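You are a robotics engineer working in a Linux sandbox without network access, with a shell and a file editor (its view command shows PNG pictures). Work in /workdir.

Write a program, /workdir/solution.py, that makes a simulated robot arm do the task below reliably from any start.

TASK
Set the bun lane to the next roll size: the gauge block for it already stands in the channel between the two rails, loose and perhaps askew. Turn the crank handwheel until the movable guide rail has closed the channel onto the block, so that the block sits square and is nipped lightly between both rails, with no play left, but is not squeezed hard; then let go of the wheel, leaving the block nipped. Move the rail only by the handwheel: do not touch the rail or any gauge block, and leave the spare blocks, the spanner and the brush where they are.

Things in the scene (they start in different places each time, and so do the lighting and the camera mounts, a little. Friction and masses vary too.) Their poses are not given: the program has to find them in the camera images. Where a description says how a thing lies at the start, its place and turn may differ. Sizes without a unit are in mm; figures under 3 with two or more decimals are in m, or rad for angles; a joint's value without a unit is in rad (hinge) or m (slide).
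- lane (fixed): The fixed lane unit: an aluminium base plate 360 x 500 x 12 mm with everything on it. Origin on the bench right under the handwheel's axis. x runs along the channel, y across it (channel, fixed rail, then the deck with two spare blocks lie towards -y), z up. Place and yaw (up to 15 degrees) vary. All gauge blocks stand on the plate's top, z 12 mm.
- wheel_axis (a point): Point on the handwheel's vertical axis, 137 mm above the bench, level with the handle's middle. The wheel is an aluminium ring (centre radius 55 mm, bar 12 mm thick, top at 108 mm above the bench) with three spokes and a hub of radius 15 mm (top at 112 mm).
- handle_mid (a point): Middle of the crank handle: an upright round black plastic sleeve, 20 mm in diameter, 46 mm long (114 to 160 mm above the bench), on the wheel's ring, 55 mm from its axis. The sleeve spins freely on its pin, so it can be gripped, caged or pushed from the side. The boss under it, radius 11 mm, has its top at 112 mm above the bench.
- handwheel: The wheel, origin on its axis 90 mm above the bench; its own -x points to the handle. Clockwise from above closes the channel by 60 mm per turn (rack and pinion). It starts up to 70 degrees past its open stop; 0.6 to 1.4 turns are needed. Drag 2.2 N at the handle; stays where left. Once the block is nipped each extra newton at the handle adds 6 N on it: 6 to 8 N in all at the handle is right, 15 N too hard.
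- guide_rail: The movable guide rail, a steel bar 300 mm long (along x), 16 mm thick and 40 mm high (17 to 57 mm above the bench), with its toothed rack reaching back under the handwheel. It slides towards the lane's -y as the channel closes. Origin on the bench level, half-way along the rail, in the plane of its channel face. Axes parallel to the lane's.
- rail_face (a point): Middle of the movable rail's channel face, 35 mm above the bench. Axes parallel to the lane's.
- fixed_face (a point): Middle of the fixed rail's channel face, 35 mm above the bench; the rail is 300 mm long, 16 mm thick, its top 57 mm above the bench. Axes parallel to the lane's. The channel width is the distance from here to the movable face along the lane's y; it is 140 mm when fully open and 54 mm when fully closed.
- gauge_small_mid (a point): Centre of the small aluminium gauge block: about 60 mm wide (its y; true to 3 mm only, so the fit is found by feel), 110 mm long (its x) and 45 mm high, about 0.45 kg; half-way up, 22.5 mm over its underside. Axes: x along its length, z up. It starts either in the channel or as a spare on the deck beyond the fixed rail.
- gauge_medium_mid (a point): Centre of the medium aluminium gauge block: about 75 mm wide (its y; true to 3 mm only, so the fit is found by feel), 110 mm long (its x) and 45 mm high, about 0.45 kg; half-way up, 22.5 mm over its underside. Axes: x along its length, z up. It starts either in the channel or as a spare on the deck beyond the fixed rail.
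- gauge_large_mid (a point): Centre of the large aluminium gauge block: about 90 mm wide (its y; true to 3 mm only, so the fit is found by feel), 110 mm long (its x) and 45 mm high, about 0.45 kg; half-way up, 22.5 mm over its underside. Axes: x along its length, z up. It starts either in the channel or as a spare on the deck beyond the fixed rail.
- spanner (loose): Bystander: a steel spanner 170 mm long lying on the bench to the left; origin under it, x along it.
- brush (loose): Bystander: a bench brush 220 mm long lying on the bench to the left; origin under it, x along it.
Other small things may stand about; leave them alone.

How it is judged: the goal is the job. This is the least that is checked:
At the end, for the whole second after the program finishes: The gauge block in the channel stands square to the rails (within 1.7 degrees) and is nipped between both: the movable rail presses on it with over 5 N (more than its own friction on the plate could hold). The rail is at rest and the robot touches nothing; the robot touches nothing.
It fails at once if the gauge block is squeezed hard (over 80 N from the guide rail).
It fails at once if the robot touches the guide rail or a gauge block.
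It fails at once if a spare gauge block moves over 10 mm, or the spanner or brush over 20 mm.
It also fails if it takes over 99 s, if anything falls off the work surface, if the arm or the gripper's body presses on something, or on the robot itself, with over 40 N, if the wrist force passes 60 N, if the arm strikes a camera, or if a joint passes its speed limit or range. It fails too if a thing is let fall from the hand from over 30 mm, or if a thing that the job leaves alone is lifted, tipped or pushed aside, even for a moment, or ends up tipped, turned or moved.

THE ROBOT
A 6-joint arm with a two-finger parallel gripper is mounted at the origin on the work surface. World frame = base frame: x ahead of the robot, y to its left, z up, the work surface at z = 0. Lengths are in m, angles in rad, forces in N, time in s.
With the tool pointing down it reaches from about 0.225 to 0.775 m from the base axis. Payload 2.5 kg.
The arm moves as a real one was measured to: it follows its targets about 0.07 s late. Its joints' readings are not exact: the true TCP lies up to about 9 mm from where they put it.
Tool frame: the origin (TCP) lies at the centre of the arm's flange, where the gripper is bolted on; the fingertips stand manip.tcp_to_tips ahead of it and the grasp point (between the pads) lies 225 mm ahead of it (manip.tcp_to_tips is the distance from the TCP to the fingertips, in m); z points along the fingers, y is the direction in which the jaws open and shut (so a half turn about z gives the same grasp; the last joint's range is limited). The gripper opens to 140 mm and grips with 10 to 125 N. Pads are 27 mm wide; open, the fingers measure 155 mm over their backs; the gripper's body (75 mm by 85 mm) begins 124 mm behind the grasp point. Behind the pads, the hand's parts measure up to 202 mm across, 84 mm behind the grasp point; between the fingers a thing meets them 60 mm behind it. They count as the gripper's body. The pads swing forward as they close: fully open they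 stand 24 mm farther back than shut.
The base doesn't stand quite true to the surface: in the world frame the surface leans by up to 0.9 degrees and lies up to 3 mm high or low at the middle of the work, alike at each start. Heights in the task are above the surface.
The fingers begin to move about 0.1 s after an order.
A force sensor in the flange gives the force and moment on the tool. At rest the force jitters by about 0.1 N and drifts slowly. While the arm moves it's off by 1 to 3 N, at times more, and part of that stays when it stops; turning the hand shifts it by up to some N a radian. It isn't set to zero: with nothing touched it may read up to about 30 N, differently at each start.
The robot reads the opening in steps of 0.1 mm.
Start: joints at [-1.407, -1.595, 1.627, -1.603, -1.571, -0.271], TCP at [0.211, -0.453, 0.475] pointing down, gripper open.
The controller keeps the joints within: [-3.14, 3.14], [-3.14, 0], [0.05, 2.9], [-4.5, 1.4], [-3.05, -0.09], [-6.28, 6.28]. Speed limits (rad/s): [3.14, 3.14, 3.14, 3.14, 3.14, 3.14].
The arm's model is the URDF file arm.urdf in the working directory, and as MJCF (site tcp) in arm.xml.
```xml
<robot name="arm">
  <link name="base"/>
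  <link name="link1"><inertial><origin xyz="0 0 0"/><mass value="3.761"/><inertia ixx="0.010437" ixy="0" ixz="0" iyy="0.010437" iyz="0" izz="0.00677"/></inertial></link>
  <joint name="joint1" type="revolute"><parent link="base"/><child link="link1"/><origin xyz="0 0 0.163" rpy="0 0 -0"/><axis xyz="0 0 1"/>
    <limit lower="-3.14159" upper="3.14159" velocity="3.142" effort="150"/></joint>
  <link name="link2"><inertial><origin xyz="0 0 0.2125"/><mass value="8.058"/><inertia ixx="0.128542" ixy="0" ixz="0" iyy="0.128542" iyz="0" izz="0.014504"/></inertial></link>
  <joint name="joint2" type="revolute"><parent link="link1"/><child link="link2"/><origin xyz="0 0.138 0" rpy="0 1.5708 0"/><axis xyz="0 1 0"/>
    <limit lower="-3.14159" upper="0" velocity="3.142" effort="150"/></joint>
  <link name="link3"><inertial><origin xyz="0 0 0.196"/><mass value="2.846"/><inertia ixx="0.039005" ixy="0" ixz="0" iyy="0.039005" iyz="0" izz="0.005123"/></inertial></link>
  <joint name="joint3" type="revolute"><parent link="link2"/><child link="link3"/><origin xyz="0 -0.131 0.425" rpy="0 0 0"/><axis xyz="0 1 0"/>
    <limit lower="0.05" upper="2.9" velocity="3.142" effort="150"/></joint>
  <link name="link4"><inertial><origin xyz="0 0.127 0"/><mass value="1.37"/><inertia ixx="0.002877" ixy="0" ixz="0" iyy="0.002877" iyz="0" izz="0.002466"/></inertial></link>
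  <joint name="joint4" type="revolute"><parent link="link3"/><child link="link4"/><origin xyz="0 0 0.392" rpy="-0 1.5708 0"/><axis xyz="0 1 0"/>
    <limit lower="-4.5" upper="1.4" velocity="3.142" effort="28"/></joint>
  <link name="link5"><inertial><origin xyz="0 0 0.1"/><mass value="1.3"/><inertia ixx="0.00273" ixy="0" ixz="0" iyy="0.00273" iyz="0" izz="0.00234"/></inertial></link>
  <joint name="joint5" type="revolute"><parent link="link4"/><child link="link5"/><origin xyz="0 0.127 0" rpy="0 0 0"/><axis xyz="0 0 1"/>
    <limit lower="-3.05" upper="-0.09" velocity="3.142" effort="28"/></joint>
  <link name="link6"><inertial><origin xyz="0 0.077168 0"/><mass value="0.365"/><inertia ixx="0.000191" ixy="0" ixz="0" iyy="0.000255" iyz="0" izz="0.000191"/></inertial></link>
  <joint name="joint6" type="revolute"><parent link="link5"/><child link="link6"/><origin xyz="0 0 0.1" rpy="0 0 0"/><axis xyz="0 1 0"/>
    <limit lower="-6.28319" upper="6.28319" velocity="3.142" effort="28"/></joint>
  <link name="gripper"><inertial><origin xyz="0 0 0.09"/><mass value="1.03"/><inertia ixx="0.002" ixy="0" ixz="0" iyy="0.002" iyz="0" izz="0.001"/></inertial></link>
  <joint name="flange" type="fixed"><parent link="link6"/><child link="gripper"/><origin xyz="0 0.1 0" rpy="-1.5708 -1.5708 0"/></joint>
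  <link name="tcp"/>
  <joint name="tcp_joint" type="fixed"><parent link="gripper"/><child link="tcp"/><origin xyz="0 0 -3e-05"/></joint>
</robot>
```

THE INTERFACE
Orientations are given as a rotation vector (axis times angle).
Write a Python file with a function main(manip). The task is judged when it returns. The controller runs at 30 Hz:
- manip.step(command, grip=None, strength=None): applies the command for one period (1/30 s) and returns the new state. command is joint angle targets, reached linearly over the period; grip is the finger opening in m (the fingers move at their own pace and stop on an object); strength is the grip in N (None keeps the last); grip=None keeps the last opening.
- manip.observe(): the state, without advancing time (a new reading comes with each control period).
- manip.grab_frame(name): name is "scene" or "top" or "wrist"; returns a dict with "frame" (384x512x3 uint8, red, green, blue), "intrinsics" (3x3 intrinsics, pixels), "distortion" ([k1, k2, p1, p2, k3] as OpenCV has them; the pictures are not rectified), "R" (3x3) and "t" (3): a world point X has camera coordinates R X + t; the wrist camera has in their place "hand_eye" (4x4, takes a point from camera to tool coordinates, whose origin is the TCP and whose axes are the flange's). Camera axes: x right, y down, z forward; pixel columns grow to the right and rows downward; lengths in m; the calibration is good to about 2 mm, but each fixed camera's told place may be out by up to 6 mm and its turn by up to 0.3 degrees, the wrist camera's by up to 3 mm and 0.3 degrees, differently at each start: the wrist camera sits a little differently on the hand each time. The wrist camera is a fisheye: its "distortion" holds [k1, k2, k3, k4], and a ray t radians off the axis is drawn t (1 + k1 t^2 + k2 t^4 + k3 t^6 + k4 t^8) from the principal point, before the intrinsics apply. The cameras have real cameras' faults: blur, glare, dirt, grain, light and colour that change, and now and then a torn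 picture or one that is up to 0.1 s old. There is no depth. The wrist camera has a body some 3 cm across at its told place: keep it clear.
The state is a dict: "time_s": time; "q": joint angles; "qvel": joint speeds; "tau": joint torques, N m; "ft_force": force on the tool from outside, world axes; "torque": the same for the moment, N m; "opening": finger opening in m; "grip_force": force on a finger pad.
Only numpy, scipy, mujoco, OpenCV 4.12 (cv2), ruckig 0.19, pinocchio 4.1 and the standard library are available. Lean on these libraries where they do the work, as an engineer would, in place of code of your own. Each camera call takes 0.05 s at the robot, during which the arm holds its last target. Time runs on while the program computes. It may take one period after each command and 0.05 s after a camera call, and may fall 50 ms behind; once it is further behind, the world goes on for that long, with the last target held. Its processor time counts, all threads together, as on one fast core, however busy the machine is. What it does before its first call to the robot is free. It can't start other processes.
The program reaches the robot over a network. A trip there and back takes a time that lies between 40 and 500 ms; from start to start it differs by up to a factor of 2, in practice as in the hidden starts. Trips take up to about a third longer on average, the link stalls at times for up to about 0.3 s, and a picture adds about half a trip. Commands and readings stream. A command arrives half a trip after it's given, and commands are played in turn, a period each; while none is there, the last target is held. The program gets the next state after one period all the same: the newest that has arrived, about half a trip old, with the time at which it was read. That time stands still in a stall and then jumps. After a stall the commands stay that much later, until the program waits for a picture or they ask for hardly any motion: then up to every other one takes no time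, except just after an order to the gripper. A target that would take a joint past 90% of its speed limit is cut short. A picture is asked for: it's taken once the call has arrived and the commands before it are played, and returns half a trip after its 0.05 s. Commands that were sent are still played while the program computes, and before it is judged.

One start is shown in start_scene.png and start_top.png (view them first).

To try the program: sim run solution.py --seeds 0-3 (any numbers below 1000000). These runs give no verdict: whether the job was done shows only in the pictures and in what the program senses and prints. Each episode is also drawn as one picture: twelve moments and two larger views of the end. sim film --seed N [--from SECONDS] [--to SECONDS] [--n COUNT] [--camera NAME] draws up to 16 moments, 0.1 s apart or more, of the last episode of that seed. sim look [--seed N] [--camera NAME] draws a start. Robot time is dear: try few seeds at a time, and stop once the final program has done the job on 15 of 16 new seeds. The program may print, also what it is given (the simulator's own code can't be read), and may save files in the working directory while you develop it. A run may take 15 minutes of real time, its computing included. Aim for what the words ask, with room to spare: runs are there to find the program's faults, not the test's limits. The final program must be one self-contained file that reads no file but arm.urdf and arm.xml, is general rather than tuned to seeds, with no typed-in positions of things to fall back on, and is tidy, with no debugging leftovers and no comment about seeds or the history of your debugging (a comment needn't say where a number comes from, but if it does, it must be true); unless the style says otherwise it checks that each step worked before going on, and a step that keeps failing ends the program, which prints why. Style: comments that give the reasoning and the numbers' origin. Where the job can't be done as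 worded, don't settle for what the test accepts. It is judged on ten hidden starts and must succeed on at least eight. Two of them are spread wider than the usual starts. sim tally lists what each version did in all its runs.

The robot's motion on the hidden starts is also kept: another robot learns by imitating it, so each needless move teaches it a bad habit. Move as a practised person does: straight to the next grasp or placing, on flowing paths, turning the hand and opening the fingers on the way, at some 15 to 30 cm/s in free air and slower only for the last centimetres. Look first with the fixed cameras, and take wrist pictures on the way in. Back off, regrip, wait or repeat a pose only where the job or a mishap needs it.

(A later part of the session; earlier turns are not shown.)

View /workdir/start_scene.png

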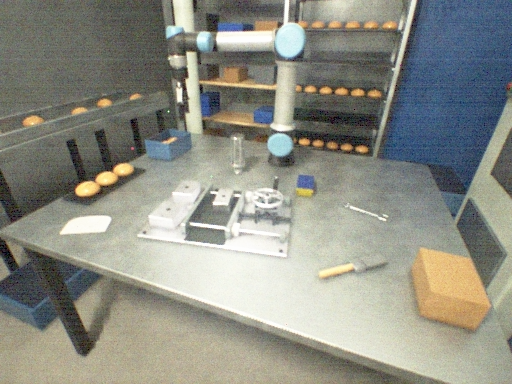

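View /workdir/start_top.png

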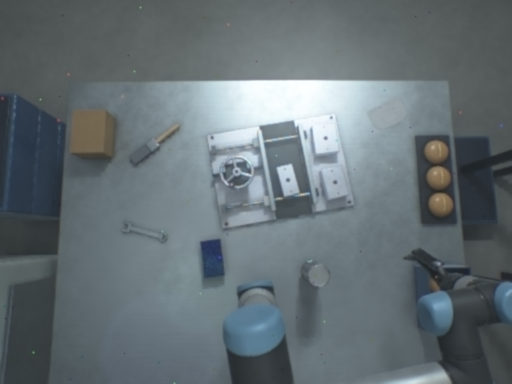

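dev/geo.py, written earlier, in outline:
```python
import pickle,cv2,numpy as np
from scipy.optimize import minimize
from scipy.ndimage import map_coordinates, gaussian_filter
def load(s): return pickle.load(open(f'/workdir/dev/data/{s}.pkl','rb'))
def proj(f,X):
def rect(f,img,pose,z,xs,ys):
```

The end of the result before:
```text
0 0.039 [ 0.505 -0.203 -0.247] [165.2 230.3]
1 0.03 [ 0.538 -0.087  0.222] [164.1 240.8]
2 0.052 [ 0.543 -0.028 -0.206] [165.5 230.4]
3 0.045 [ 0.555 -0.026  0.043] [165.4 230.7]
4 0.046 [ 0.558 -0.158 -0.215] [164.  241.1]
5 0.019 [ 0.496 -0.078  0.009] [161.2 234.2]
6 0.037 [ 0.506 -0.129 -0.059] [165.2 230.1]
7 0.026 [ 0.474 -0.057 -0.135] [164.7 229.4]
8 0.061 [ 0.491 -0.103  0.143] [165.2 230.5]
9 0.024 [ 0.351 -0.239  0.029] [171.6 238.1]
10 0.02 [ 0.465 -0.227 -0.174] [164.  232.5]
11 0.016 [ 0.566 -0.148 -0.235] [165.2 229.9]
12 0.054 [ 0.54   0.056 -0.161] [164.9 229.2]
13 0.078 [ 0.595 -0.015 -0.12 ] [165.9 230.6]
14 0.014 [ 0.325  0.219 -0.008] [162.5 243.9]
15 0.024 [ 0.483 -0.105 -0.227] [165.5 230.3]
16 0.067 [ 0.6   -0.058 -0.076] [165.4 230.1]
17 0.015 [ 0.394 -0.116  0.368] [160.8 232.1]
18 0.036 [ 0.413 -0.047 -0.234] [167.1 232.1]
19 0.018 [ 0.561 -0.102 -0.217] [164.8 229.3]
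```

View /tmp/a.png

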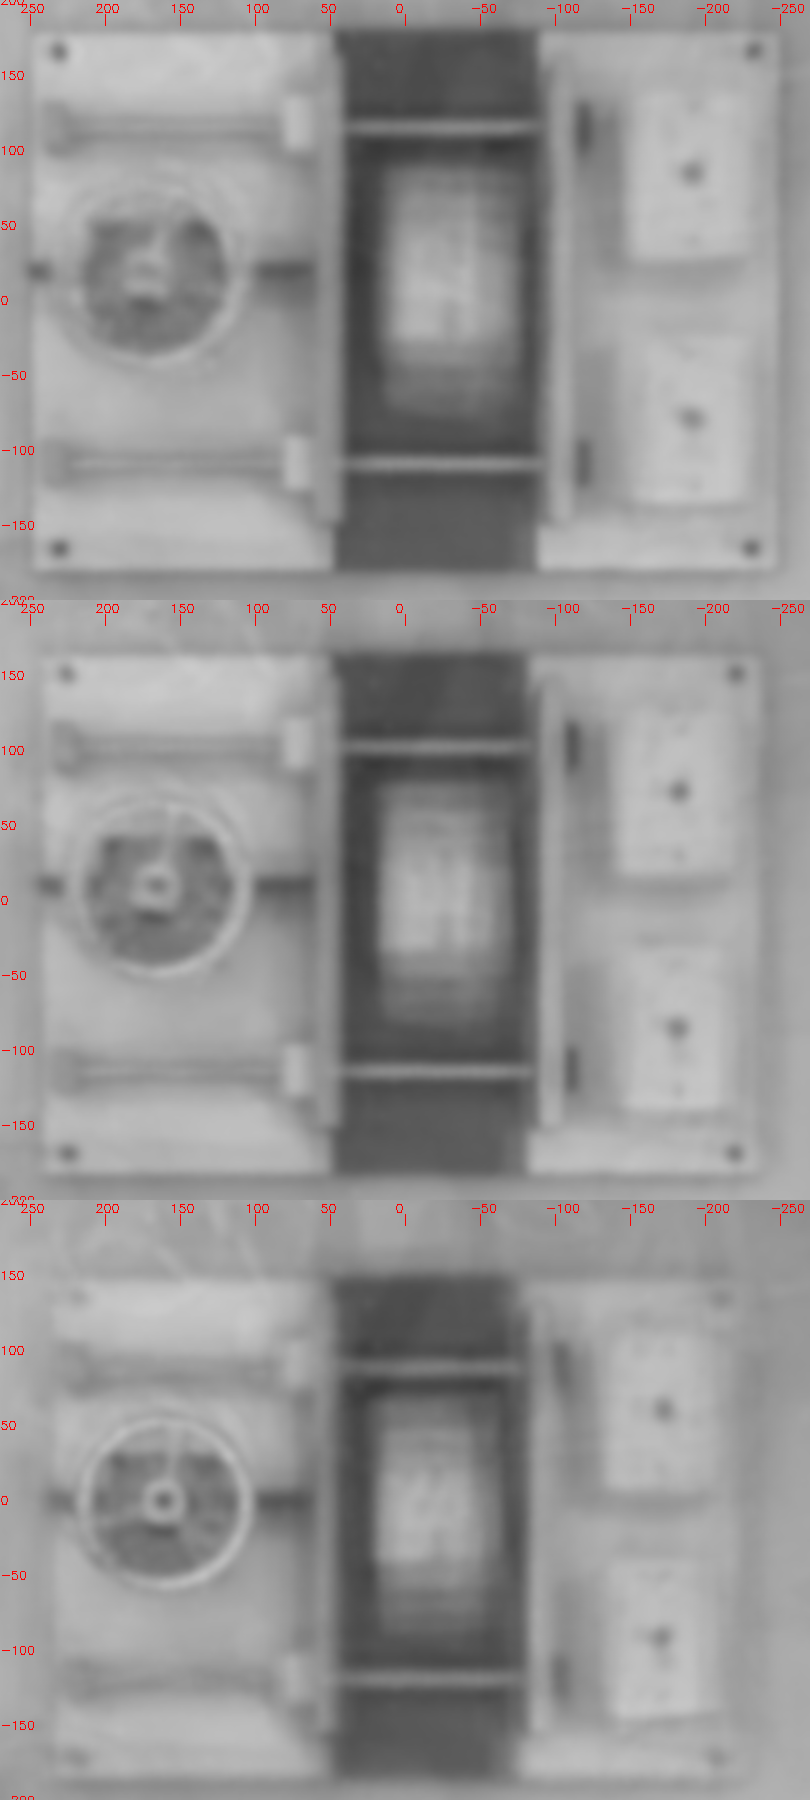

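```bash
cd /workdir; cat > dev/vis.py <<'E'
import cv2, numpy as np
from scipy.optimize import minimize
from scipy.ndimage import map_coordinates
PLATE_Z=.012; RING_Z=.102; CRANK=.055; BLOCK_TOP=.057
FIXED_Y=-.250; OPEN_Y=-.110
def rot(a):
    c,s=np.cos(a),np.sin(a); return np.array([[c,-s,0],[s,c,0],[0,0,1]])
def place(pose,P):
    return np.asarray(P)@rot(pose[2]).T+[pose[0],pose[1],0]
def grid(xs,ys,z):
    return np.stack(np.meshgrid(xs,ys,np.atleast_1d(z),indexing='ij'),-1).reshape(-1,3)
class View:
    def __init__(s,shots,R=None,t=None,blur=.6):
        f=shots[0]; s.K=f['intrinsics']; s.k=f['distortion']; s.fish='hand_eye' in f
        s.R=f['R'] if R is None else R; s.t=f['t'] if t is None else t
        g=np.mean([x['frame'].astype(np.float32).mean(2) for x in shots],0)
        s.img=np.log(cv2.GaussianBlur(g,(0,0),blur)+8)
    def px(s,X):
        c=X@s.R.T+s.t; x=c[...,:2]/c[...,2:]; r2=(x**2).sum(-1,keepdims=True); k=s.k
        if s.fish:
            r=np.sqrt(r2)+1e-12; t=np.arctan(r); t2=t*t
            x=x*t*(1+t2*(k[0]+t2*(k[1]+t2*(k[2]+t2*k[3]))))/r
        else: x=x*(1+r2*(k[0]+r2*(k[1]+r2*k[4])))
        return x*[s.K[0,0],s.K[1,1]]+s.K[:2,2]
    def at(s,X):
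        uv=s.px(X); return map_coordinates(s.img,[uv[...,1],uv[...,0]],order=1,mode='nearest')
def lane_probes():
    B,D=[],[]
    def pair(p,d): B.append(p+d); D.append(p-d)
    ends=np.r_[np.linspace(-.176,-.162,3),np.linspace(.168,.176,2)]
    pair(grid(ends,[OPEN_Y],PLATE_Z),np.array([0,.004,0]))
    pair(grid(ends[:3],[FIXED_Y],PLATE_Z),np.array([0,-.004,0]))
    for sx in(-1,1):
        pair(grid([sx*.18],np.linspace(-.235,-.125,8),PLATE_Z),np.array([sx*.004,0,0]))
        for d in(-.009,.009):
            p=grid([sx*.11],np.linspace(-.235,-.135,6),.035); B.append(p); D.append(p+[d,0,0])
        for y in(.07,-.39):
            a=np.arange(8)*np.pi/4; c=np.array([sx*.165,y,.014])
            B.append(c+.01*np.c_[np.cos(a),np.sin(a),0*a]); D.append(np.tile(c,(8,1)))
    a=np.arange(18)*np.pi/9; u=np.c_[np.cos(a),np.sin(a),0*a]
    B.append(u*.054+[0,0,RING_Z+.003]); D.append(u*.043+[0,0,RING_Z+.003])
    B.append(u[::3]*.011+[0,0,.112]); D.append(u[::3]*0+[0,0,.112])
    return np.vstack(B),np.vstack(D)
def contrast(v,B,D,soft=.3):
    return np.tanh((v.at(B)-v.at(D))/soft).mean(-1)
def climb(f,x0,step,n=150):
    x0=np.asarray(x0,float); step=np.asarray(step)
    r=minimize(lambda u:-f(x0+u*step),np.zeros(len(x0)),method='Nelder-Mead',options={'initial_simplex':np.vstack([np.zeros(len(x0)),np.eye(len(x0))]),'xatol':.03,'fatol':1e-3,'maxfev':n})
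    return x0+r.x*step,-r.fun
def find_lane(v):
    c=.006
    xs=np.arange(.05,1.0,c); ys=np.arange(-.7,.6,c)
    plan=v.at(grid(xs,ys,.03)).reshape(len(xs),-1).astype(np.float32)
    X,Y=np.meshgrid(np.arange(-.174,.175,c),np.arange(-.404,.085,c),indexing='ij')
    T=np.ones(X.shape,np.float32)
    belt=(Y>FIXED_Y)&(Y<OPEN_Y-.005); T[belt]=0
    T[(abs(X)<.06)&(abs(Y+.182)<.036)]=.8
    T[belt&(abs(abs(X)-.11)<.005)]=.7
    T[np.hypot(X+.012,Y)<.045]=.55
    hp=lambda a:cv2.GaussianBlur(a,(0,0),.8)-cv2.GaussianBlur(a,(0,0),8)
    T=hp(T); plan=hp(plan); cand=[]
    mid=(np.array(plan.shape[::-1])-1)/2
    for yaw in np.radians(np.arange(-30,31,3)):
        M=cv2.getRotationMatrix2D(tuple(mid),-np.degrees(yaw),1)
        sc=cv2.matchTemplate(cv2.warpAffine(plan,M,plan.shape[::-1]),T,cv2.TM_CCOEFF_NORMED)
        _,m,_,(j,i)=cv2.minMaxLoc(sc)
        j,i=cv2.invertAffineTransform(M)@[j-Y[0,0]/c,i-X[0,0]/c,1]
        cand.append((m,xs[0]+i*c,ys[0]+j*c,yaw))
    cand.sort(reverse=True)
    B,D=lane_probes(); res=[]
    for m,*p in cand[:3]:
        res.append(climb(lambda p:contrast(v,place(p,B),place(p,D)),p,[.004,.004,.015]))
    p,s=max(res,key=lambda r:r[1])
    return p,s,cand[0]
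def wheel_score(v,pose,a):
    # a: turn clockwise from open stop
    B,D=[],[]
    for k in range(3):
        for side in(-1,1):
            p=grid(np.linspace(.021,.042,5),[0],RING_Z+.002)
            B.append(p@rot(k*2*np.pi/3).T); D.append((p+[0,side*.009,0])@rot(k*2*np.pi/3).T)
    B,D=np.vstack(B),np.vstack(D); w=(pose[0],pose[1],pose[2]-a)
    sp=contrast(v,place(w,B),place(w,D))
    h=v.at(place(w,grid([-CRANK-.006,-CRANK,-CRANK+.006],[-.006,0,.006],[.12,.14]))).mean()
    return sp,h
def find_block(v,lane):
    def probes(b):
        x,y,t,w=b
        L=np.linspace(-.045,.045,10); W=np.linspace(-.4,.4,5)*w
        e=.003
        B=np.vstack([grid(L,[-w/2+e,w/2-e],BLOCK_TOP),grid([-.055+e,.055-e],W,BLOCK_TOP)])
        D=np.vstack([grid(L,[-w/2-e,w/2+e],BLOCK_TOP),grid([-.055-e,.055+e],W,BLOCK_TOP)])
        a=np.arange(8)*np.pi/4
        B=np.vstack([B,np.c_[.011*np.cos(a),.011*np.sin(a),0*a+BLOCK_TOP]]);D=np.vstack([D,np.tile([0,0,BLOCK_TOP],(8,1))])
        return place(lane,place(b,B)),place(lane,place(b,D))
    xs=np.arange(-.13,.13,.002); ys=np.arange(FIXED_Y+.004,OPEN_Y-.016,.002)
    plan=v.at(place(lane,grid(xs,ys,BLOCK_TOP))).reshape(len(xs),-1).astype(np.float32)
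    m=cv2.morphologyEx(cv2.GaussianBlur(plan,(0,0),1),cv2.MORPH_OPEN,np.ones((11,11),np.uint8))
    m=cv2.threshold(cv2.normalize(m,None,0,255,cv2.NORM_MINMAX,cv2.CV_8U),0,1,cv2.THRESH_OTSU)[1]
    c=max(cv2.findContours(m,cv2.RETR_EXTERNAL,cv2.CHAIN_APPROX_NONE)[0],key=cv2.contourArea)
    (j,i),_,ang=cv2.minAreaRect(c); ang=-np.radians((ang+45)%90-45)
    res=[climb(lambda b:contrast(v,*probes(b),soft=1),[xs[0]+i*.002,ys[0]+j*.002,ang,w],[.003,.003,.04,.003]) for w in(.06,.075,.09)]
    return max(res,key=lambda r:r[1])
if __name__=='__main__':
    import time
    from geo import load
    ims=[]
    for s in range(20):
        d=load(s); t0=time.time(); v=View(d['fr']['top'][:1])
        p,sc,c=find_lane(v); t1=time.time()
        A=np.radians(np.arange(-15,105,1.5)); S=np.array([wheel_score(v,p,a) for a in A])
        a=A[S[:,0].argmax()]; t2=time.time()
        b,bs=find_block(v,p)
        print(s,p.round(3),round(sc,2),np.round(c,3),'ang',np.degrees([a,A[S[:,1].argmin()]]).round(),S[:,0].max().round(2),(b*[1e3,1e3,57.3,1e3]).round(1),round(bs,2),np.round([t1-t0,t2-t1,time.time()-t2],2))
        xs=np.arange(.19,-.19,-.0013);ys=np.arange(.1,-.42,-.0013)
        im=cv2.resize(d['fr']['top'][0]['frame'][...,::-1],None,fx=3,fy=3,interpolation=cv2.INTER_CUBIC)
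        def dots(P,col):
            for u in v.px(P): cv2.circle(im,tuple(np.round(u*3+1).astype(int).tolist()),1,col,-1)
        dots(place(p,grid([-.165,.165],[.07,-.39],.014)),(0,0,255)); dots(place(p,[[0,0,.112]]),(0,0,255))
        dots(place((p[0],p[1],p[2]-a),grid([-.055],[0],[.114,.16])),(0,255,0))
        dots(place(p,place(b,grid([-.055,0,.055],[-b[3]/2,b[3]/2],.057))),(0,0,255))
        u=(v.px(place(p,[[0,-.12,0]]))[0]*3).astype(int); ims.append(im[u[1]-140:u[1]+140,u[0]-200:u[0]+200])
    cv2.imwrite('/tmp/a.png',np.vstack([np.hstack(ims[i:i+4]) for i in range(0,20,4)]))
E
cd dev; python vis.py
```

View /tmp/a.png

```text
0 [ 0.543 -0.048 -0.247] 0.88 [ 0.701  0.56  -0.058 -0.209] ang [ 9. 33.] 0.78 [  19.9 -185.3   -5.7   82.9] 0.6 [0.11 0.07 0.19]
1 [0.508 0.095 0.16 ] 0.38 [0.692 0.518 0.085 0.262] ang [-6. -3.] 0.45 [  26.3 -192.1    4.4   61.6] 0.54 [0.07 0.05 0.16]
2 [ 0.575  0.13  -0.206] 0.82 [ 0.681  0.581  0.128 -0.209] ang [16. 38.] 0.69 [   5.2 -187.1    1.3   95.2] 0.63 [0.07 0.05 0.14]
3 [0.548 0.135 0.042] 0.8 [0.655 0.544 0.131 0.052] ang [15. 38.] 0.77 [ -26.  -188.3    4.8   92.7] 0.59 [0.09 0.08 0.19]
4 [ 0.593  0.01  -0.211] 0.85 [ 0.764  0.601  0.004 -0.262] ang [33. 72.] 0.82 [   5.6 -188.2   -4.6   62. ] 0.56 [0.09 0.05 0.19]
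5 [ 0.517  0.079 -0.112] 0.83 [ 0.692  0.514  0.078 -0.105] ang [ 3. 27.] 0.75 [ -27.8 -188.8   -3.1   82. ] 0.56 [0.08 0.06 0.11]
6 [ 0.514  0.031 -0.057] 0.88 [ 0.658  0.516  0.029 -0.052] ang [-15.  16.] 0.84 [  29.4 -188.     3.1   91. ] 0.57 [0.06 0.04 0.13]
7 [ 0.495  0.102 -0.137] 0.85 [ 0.74   0.499  0.1   -0.157] ang [12. 36.] 0.8 [ -12.1 -185.8    0.9   92.8] 0.6 [0.07 0.05 0.15]
8 [0.468 0.056 0.143] 0.89 [0.658 0.483 0.054 0.105] ang [10. 45.] 0.87 [  22.5 -188.2   -0.6   93.2] 0.6 [0.08 0.05 0.15]
9 [ 0.527 -0.058  0.136] 0.83 [ 0.641  0.556 -0.063  0.157] ang [20. 42.] 0.75 [  32.6 -188.8   -2.6   63.9] 0.56 [0.06 0.04 0.12]
10 [ 0.517 -0.053 -0.176] 0.85 [ 0.724  0.517 -0.055 -0.157] ang [99.  7.] 0.86 [   1.4 -190.8    5.4   91.4] 0.61 [0.05 0.04 0.12]
11 [ 0.602  0.008 -0.234] 0.75 [ 0.709  0.601  0.004 -0.262] ang [27. 76.] 0.7 [-2.170e+01 -1.852e+02  1.000e-01  7.900e+01] 0.38 [0.06 0.04 0.11]
12 [ 0.565  0.214 -0.163] 0.83 [ 0.662  0.572  0.216 -0.157] ang [33. 57.] 0.78 [   9.7 -172.5   -4.8   65. ] 0.62 [0.08 0.06 0.13]
13 [ 0.613  0.145 -0.12 ] 0.76 [ 0.577  0.611  0.146 -0.105] ang [26. 51.] 0.71 [  49.1 -175.3   -3.6   62.6] 0.45 [0.11 0.13 0.22]
14 [0.553 0.121 0.185] 0.74 [0.627 0.57  0.115 0.157] ang [36. 66.] 0.72 [   8.  -187.9   -0.6   91.5] 0.54 [0.16 0.12 0.26]
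15 [ 0.519  0.051 -0.227] 0.83 [ 0.721  0.53   0.042 -0.262] ang [ 6. -4.] 0.82 [   2.9 -190.7    3.8   80.5] 0.58 [0.06 0.06 0.15]
16 [ 0.612  0.102 -0.075] 0.81 [ 0.668  0.612  0.098 -0.105] ang [102.  12.] 0.67 [ -30.  -183.7  -12.3   62.5] 0.58 [0.09 0.07 0.14]
17 [ 0.532  0.06  -0.066] 0.84 [ 0.734  0.535  0.057 -0.105] ang [12. 40.] 0.76 [ -17.1 -188.6    1.4   84.3] 0.58 [0.07 0.05 0.17]
18 [ 0.634  0.085 -0.206] 0.83 [ 0.688  0.667  0.073 -0.209] ang [15. 86.] 0.79 [  28.5 -187.8    1.8   81.3] 0.57 [0.07 0.05 0.13]
19 [ 0.595  0.053 -0.218] 0.8 [ 0.708  0.595  0.051 -0.209] ang [ 0. 30.] 0.81 [-1.200e+01 -1.858e+02  1.000e-01  6.240e+01] 0.55 [0.09 0.05 0.18]
```

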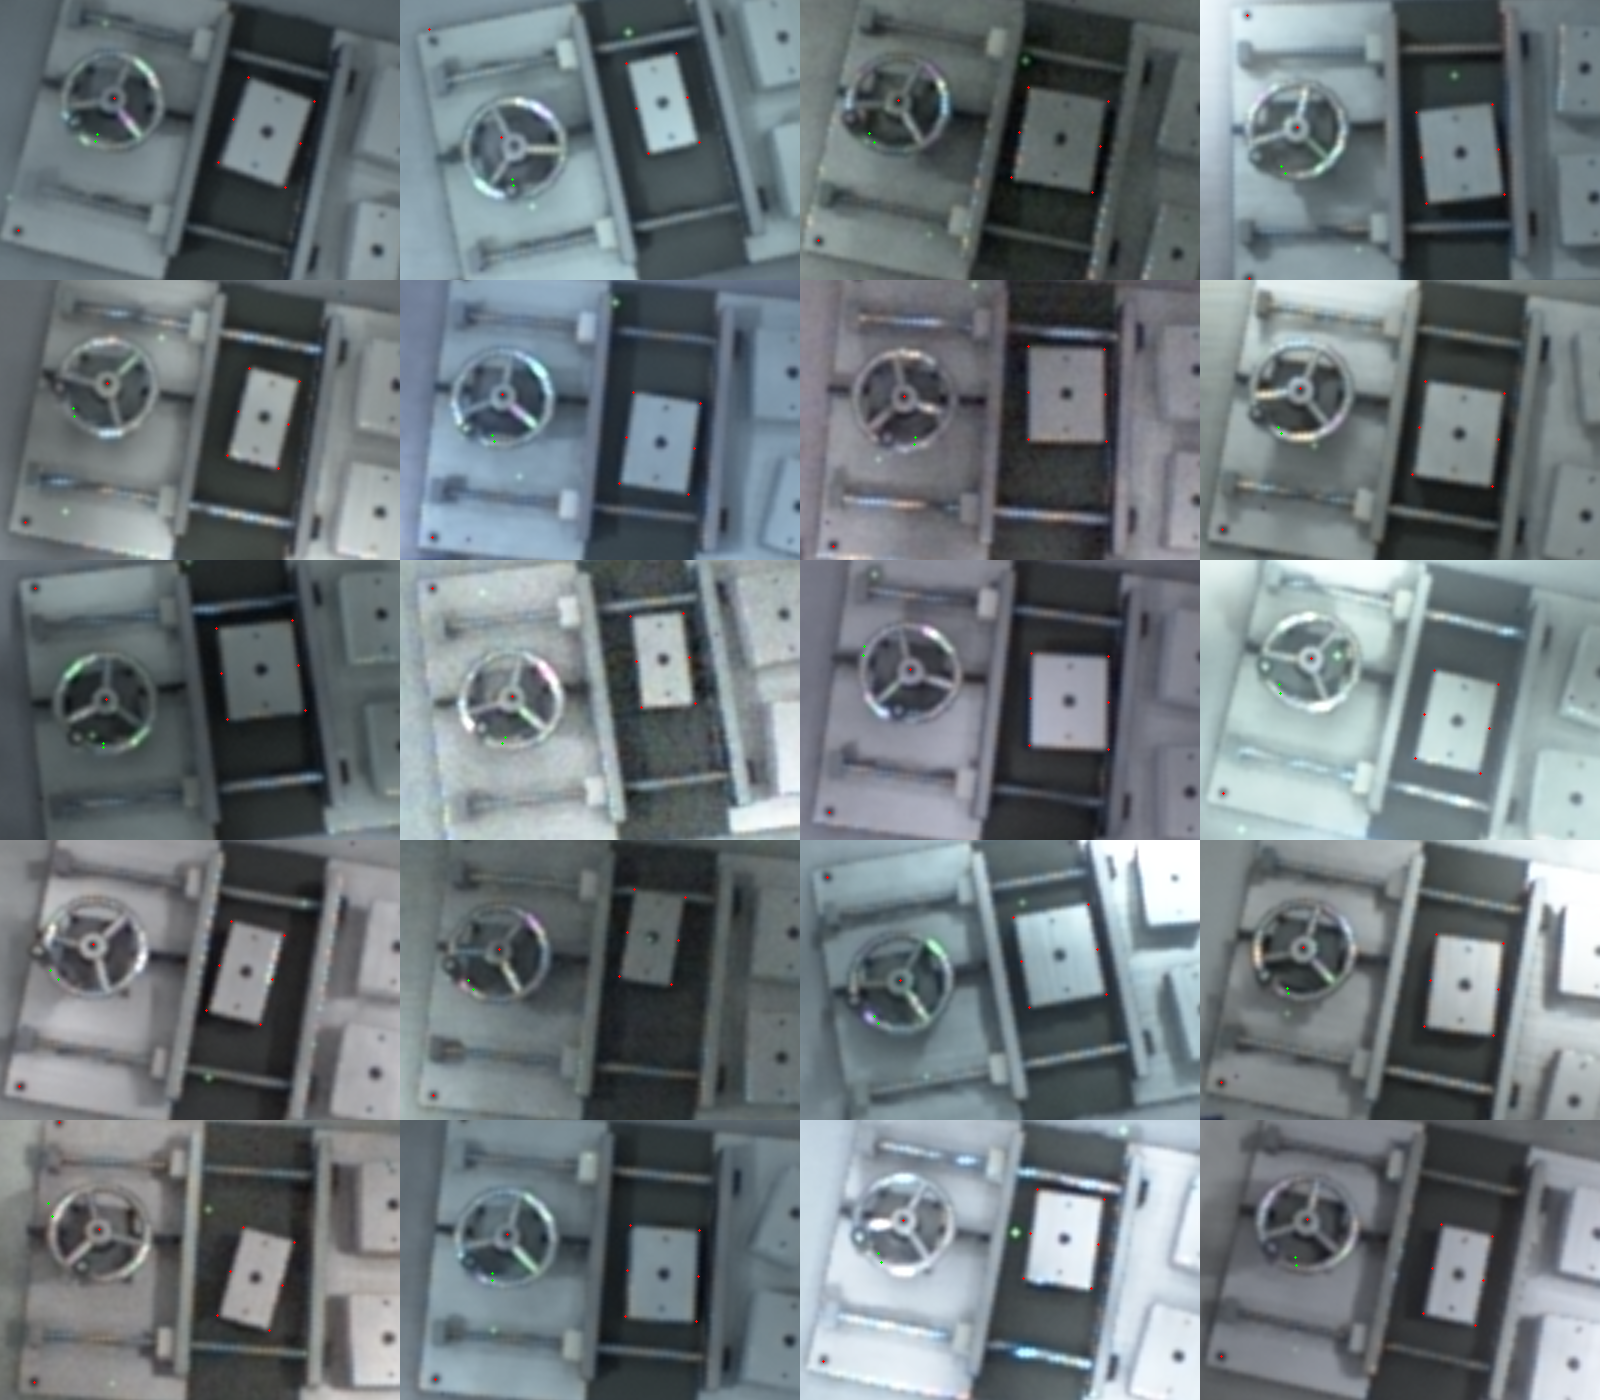

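```bash
cd /workdir; python - <<'E'
s=open('dev/vis.py').read()
s=s.replace("B.append(p@rot(k*2*np.pi/3).T); D.append((p+[0,side*.009,0])@rot(k*2*np.pi/3).T)","B.append(p@rot(np.pi/6+k*2*np.pi/3).T); D.append((p+[0,side*.009,0])@rot(np.pi/6+k*2*np.pi/3).T)")
s=s.replace("""    for m,*p in cand[:3]:
        res.append""","""    near=grid(np.arange(-3,3.1)*.005,np.arange(-2,2.1)*.005,0)
    for m,*p in cand[:3]:
        p=p+near[contrast(v,place(p,B)+near[:,None],place(p,D)+near[:,None]).argmax()]
        res.append""")
s=s.replace("np.arange(-15,105,1.5)","np.arange(-20,100,1.5)")
open('dev/vis.py','w').write(s)
E
cd dev; python vis.py | cut -c1-100
cd ..; cat > dev/arm.py <<'E'
import mujoco
DT=1/30
class Arm:
    def __init__(s):
        s.m=mujoco.MjModel.from_xml_path('arm.xml'); s.d=mujoco.MjData(s.m)
    def fk(s,q):
        s.d.qpos[:]=q; mujoco.mj_kinematics(s.m,s.d); return s.d.site_xpos[0].copy(),s.d.site_xmat[0].reshape(3,3).copy()
    def ik(s,p,yaw,q):
        q=np.array(q,float); Rt=rot(yaw)@np.diag([1,-1,-1]); J=np.zeros((6,6))
        for _ in range(30):
            q[5]=q[0]-yaw
            x,R=s.fk(q); e=np.r_[p-x,cv2.Rodrigues(Rt@R.T)[0].ravel()]
            if abs(e).max()<1e-6: break
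            mujoco.mj_comPos(s.m,s.d); mujoco.mj_jacSite(s.m,s.d,J[:3],J[3:],0)
            q+=np.clip(np.linalg.solve(J,e),-.3,.3)
        return q
def glide(manip,q0,q1,T,grip=None,log=None):
    n=int(T/DT)
    for i in range(1,n+1):
        u=i/n; u=u**3*(10-15*u+6*u*u)
        st=manip.step(q0+(q1-q0)*u,grip)
        if log is not None: log.append((q0+(q1-q0)*u,st))
    return q1
E
cat > dev/e1.py <<'E'
import pickle
def main(manip):
    arm=Arm(); q=manip.observe()['q']; x,R=arm.fk(q); print(x,R.round(2))
    f=manip.grab_frame('top'); v=View([f]); p,sc,_=find_lane(v)
    A=np.radians(np.arange(-20,100,1.5)); a=A[np.argmax([wheel_score(v,p,a)[0] for a in A])]
    h=place((p[0],p[1],p[2]-a),[-CRANK,0,.16+.244+.04])
    out={'top':f,'lane':p,'a':a,'w':[]}
    for k,(yaw,g,dz,T) in enumerate([(p[2]-a,.06,0,3.5),(p[2]-a+np.pi,.06,0,2.5),(p[2]-a+np.pi,.10,0,.6)]):
        q=glide(manip,q,arm.ik(h+[0,0,dz],yaw,q),T,g); print(q)
        glide(manip,q,q,.2)
        w=manip.grab_frame('wrist'); out['w'].append((w,q,manip.observe()))
    pickle.dump(out,open('/workdir/dev/data/w_%d.pkl'%int(abs(f['t'][0])*1e7),'wb'))
E
(sed '/^if __name__/,$d' dev/vis.py; cat dev/arm.py dev/e1.py) > dev/run1.py; sim run dev/run1.py --seeds 0-2
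python - <<'E'
import glob,pickle,cv2,numpy as np
cv2.imwrite('/tmp/a.png',np.vstack([np.hstack([w[0]['frame'][...,::-1] for w in pickle.load(open(f,'rb'))['w']]) for f in glob.glob('dev/data/w_*')]))
E
```

View /tmp/a.png

```text
0 [ 0.543 -0.048 -0.247] 0.88 [ 0.701  0.56  -0.058 -0.209] ang [38. 34.] 0.78 [  19.9 -185.3   -5.7
1 [0.515 0.072 0.149] 0.36 [0.692 0.518 0.085 0.262] ang [ 37. -16.] 0.22 [  24.3 -167.6    5.1   61
2 [ 0.575  0.13  -0.206] 0.82 [ 0.681  0.581  0.128 -0.209] ang [46. 38.] 0.7 [   5.2 -187.1    1.3 
3 [0.548 0.135 0.042] 0.8 [0.655 0.544 0.131 0.052] ang [44. 37.] 0.78 [ -25.9 -188.3    4.8   92.7]
4 [ 0.593  0.01  -0.211] 0.85 [ 0.764  0.601  0.004 -0.262] ang [64. 73.] 0.81 [   5.5 -188.2   -4.6
5 [ 0.517  0.079 -0.112] 0.83 [ 0.692  0.514  0.078 -0.105] ang [34. 26.] 0.75 [ -27.9 -188.7   -3.1
6 [ 0.514  0.031 -0.057] 0.88 [ 0.658  0.516  0.029 -0.052] ang [15. 18.] 0.84 [  29.4 -187.9    3.1
7 [ 0.495  0.102 -0.137] 0.85 [ 0.74   0.499  0.1   -0.157] ang [43. 37.] 0.8 [ -12.2 -185.8    0.8 
8 [0.468 0.056 0.143] 0.89 [0.658 0.483 0.054 0.105] ang [40. 46.] 0.87 [  22.6 -188.2   -0.6   93.3
9 [ 0.527 -0.059  0.136] 0.83 [ 0.641  0.556 -0.063  0.157] ang [49. 42.] 0.75 [  32.5 -188.8   -2.6
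10 [ 0.517 -0.053 -0.176] 0.85 [ 0.724  0.517 -0.055 -0.157] ang [10.  7.] 0.86 [   1.4 -190.8    5.
11 [ 0.602  0.008 -0.234] 0.75 [ 0.709  0.601  0.004 -0.262] ang [56. 78.] 0.69 [-2.180e+01 -1.853e+
12 [ 0.565  0.214 -0.163] 0.83 [ 0.662  0.572  0.216 -0.157] ang [63. 58.] 0.77 [   9.7 -172.5   -4.
13 [ 0.613  0.145 -0.12 ] 0.76 [ 0.577  0.611  0.146 -0.105] ang [55. 50.] 0.7 [  49.1 -175.3   -3.6
14 [0.553 0.121 0.185] 0.74 [0.627 0.57  0.115 0.157] ang [67. 66.] 0.72 [   7.9 -187.8   -0.6   91.
15 [ 0.519  0.051 -0.227] 0.83 [ 0.721  0.53   0.042 -0.262] ang [37. -4.] 0.82 [   2.9 -190.6    3.
16 [ 0.612  0.102 -0.075] 0.81 [ 0.668  0.612  0.098 -0.105] ang [12. 13.] 0.68 [ -30.  -183.7  -12.
17 [ 0.532  0.06  -0.066] 0.84 [ 0.734  0.535  0.057 -0.105] ang [42. 40.] 0.76 [ -17.1 -188.6    1.
18 [ 0.645  0.069 -0.287] 0.37 [ 0.688  0.667  0.073 -0.209] ang [-6. -5.] 0.16 [  28.9 -172.6    6.
19 [ 0.595  0.053 -0.218] 0.8 [ 0.708  0.595  0.051 -0.209] ang [31. 31.] 0.81 [ -12.  -185.7    0. 
seed 0: ran (9.48 s, 0.08 s of it while the program computed)
  peaks (forces smoothed over 0.04 s; joint_speed as a share of its limit): {'wrist_N': 0.39, 'joint_speed': 0.75}
  printed:
    [ 0.21060864 -0.4534769   0.4750678 ] [[ 0.42 -0.91 -0.  ]
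     [-0.91 -0.42  0.  ]
     [-0.   -0.   -1.  ]]
    [-0.27496069 -1.56482548  1.67736187 -1.68334227 -1.57079335  0.64420879]
    [-0.27496069 -1.56482548  1.67736187 -1.68334227 -1.57079335 -2.49738387]
    [-0.27496069 -1.56482548  1.67736187 -1.68334227 -1.57079335 -2.49738387]
seed 1: ran (9.11 s)
  peaks (forces smoothed over 0.04 s; joint_speed as a share of its limit): {'wrist_N': 3.75, 'joint_speed': 0.74}
  printed:
    [ 0.21062883 -0.45348541  0.47508344] [[ 0.42 -0.91  0.  ]
     [-0.91 -0.42  0.  ]
     [-0.   -0.   -1.  ]]
    [-0.07699858 -1.64509064  1.75463729 -1.68035182 -1.57079297  0.41969773]
    [-0.07699858 -1.64509064  1.75463729 -1.68035182 -1.57079297 -2.72189492]
    [-0.07699858 -1.64509064  1.75463729 -1.68035182 -1.57079297 -2.72189492]
seed 2: ran (9.13 s)
  peaks (forces smoothed over 0.04 s; joint_speed as a share of its limit): {'wrist_N': 0.56, 'joint_speed': 0.75}
  printed:
    [ 0.2106408  -0.45347352  0.47507394] [[ 0.42 -0.91 -0.  ]
     [-0.91 -0.42  0.  ]
     [-0.    0.   -1.  ]]
    [ 0.07659103 -1.41074094  1.50936112 -1.66942673 -1.57079463  1.08573042]
    [ 0.07659103 -1.41074094  1.50936112 -1.66942673 -1.57079463 -2.05586224]
    [ 0.07659103 -1.41074094  1.50936112 -1.66942673 -1.57079463 -2.05586224]
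seed 0 drawn, picture: /workdir/pics/film_23_0.png
seed 1 drawn, picture: /workdir/pics/film_23_1.png
seed 2 drawn, picture: /workdir/pics/film_23_2.png
3 run
```

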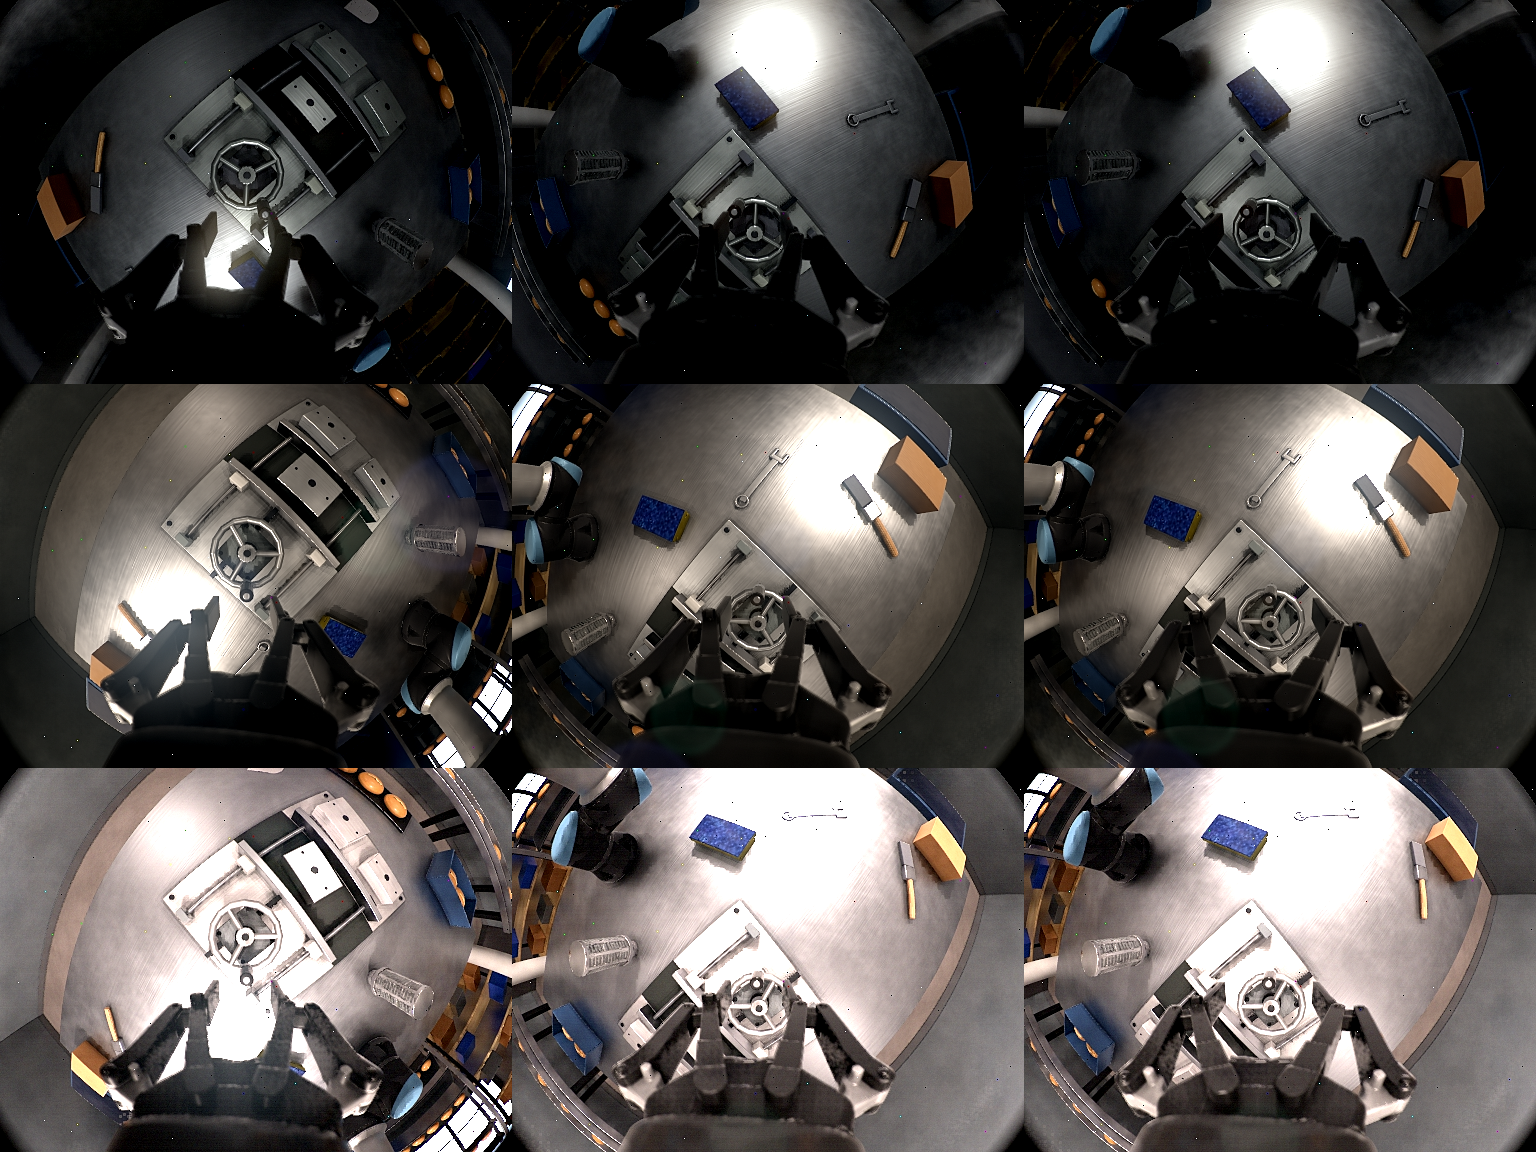

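View /workdir/pics/film_23_1.png

```bash
cd /workdir; python - <<'E'
import glob,pickle,cv2,numpy as np
cv2.imwrite('/tmp/a.png',np.hstack([cv2.resize(pickle.load(open(f,'rb'))['w'][0][0]['frame'][115:235,195:300,::-1],None,fx=5,fy=5,interpolation=cv2.INTER_CUBIC) for f in glob.glob('dev/data/w_*')]))
E
```

View /tmp/a.png

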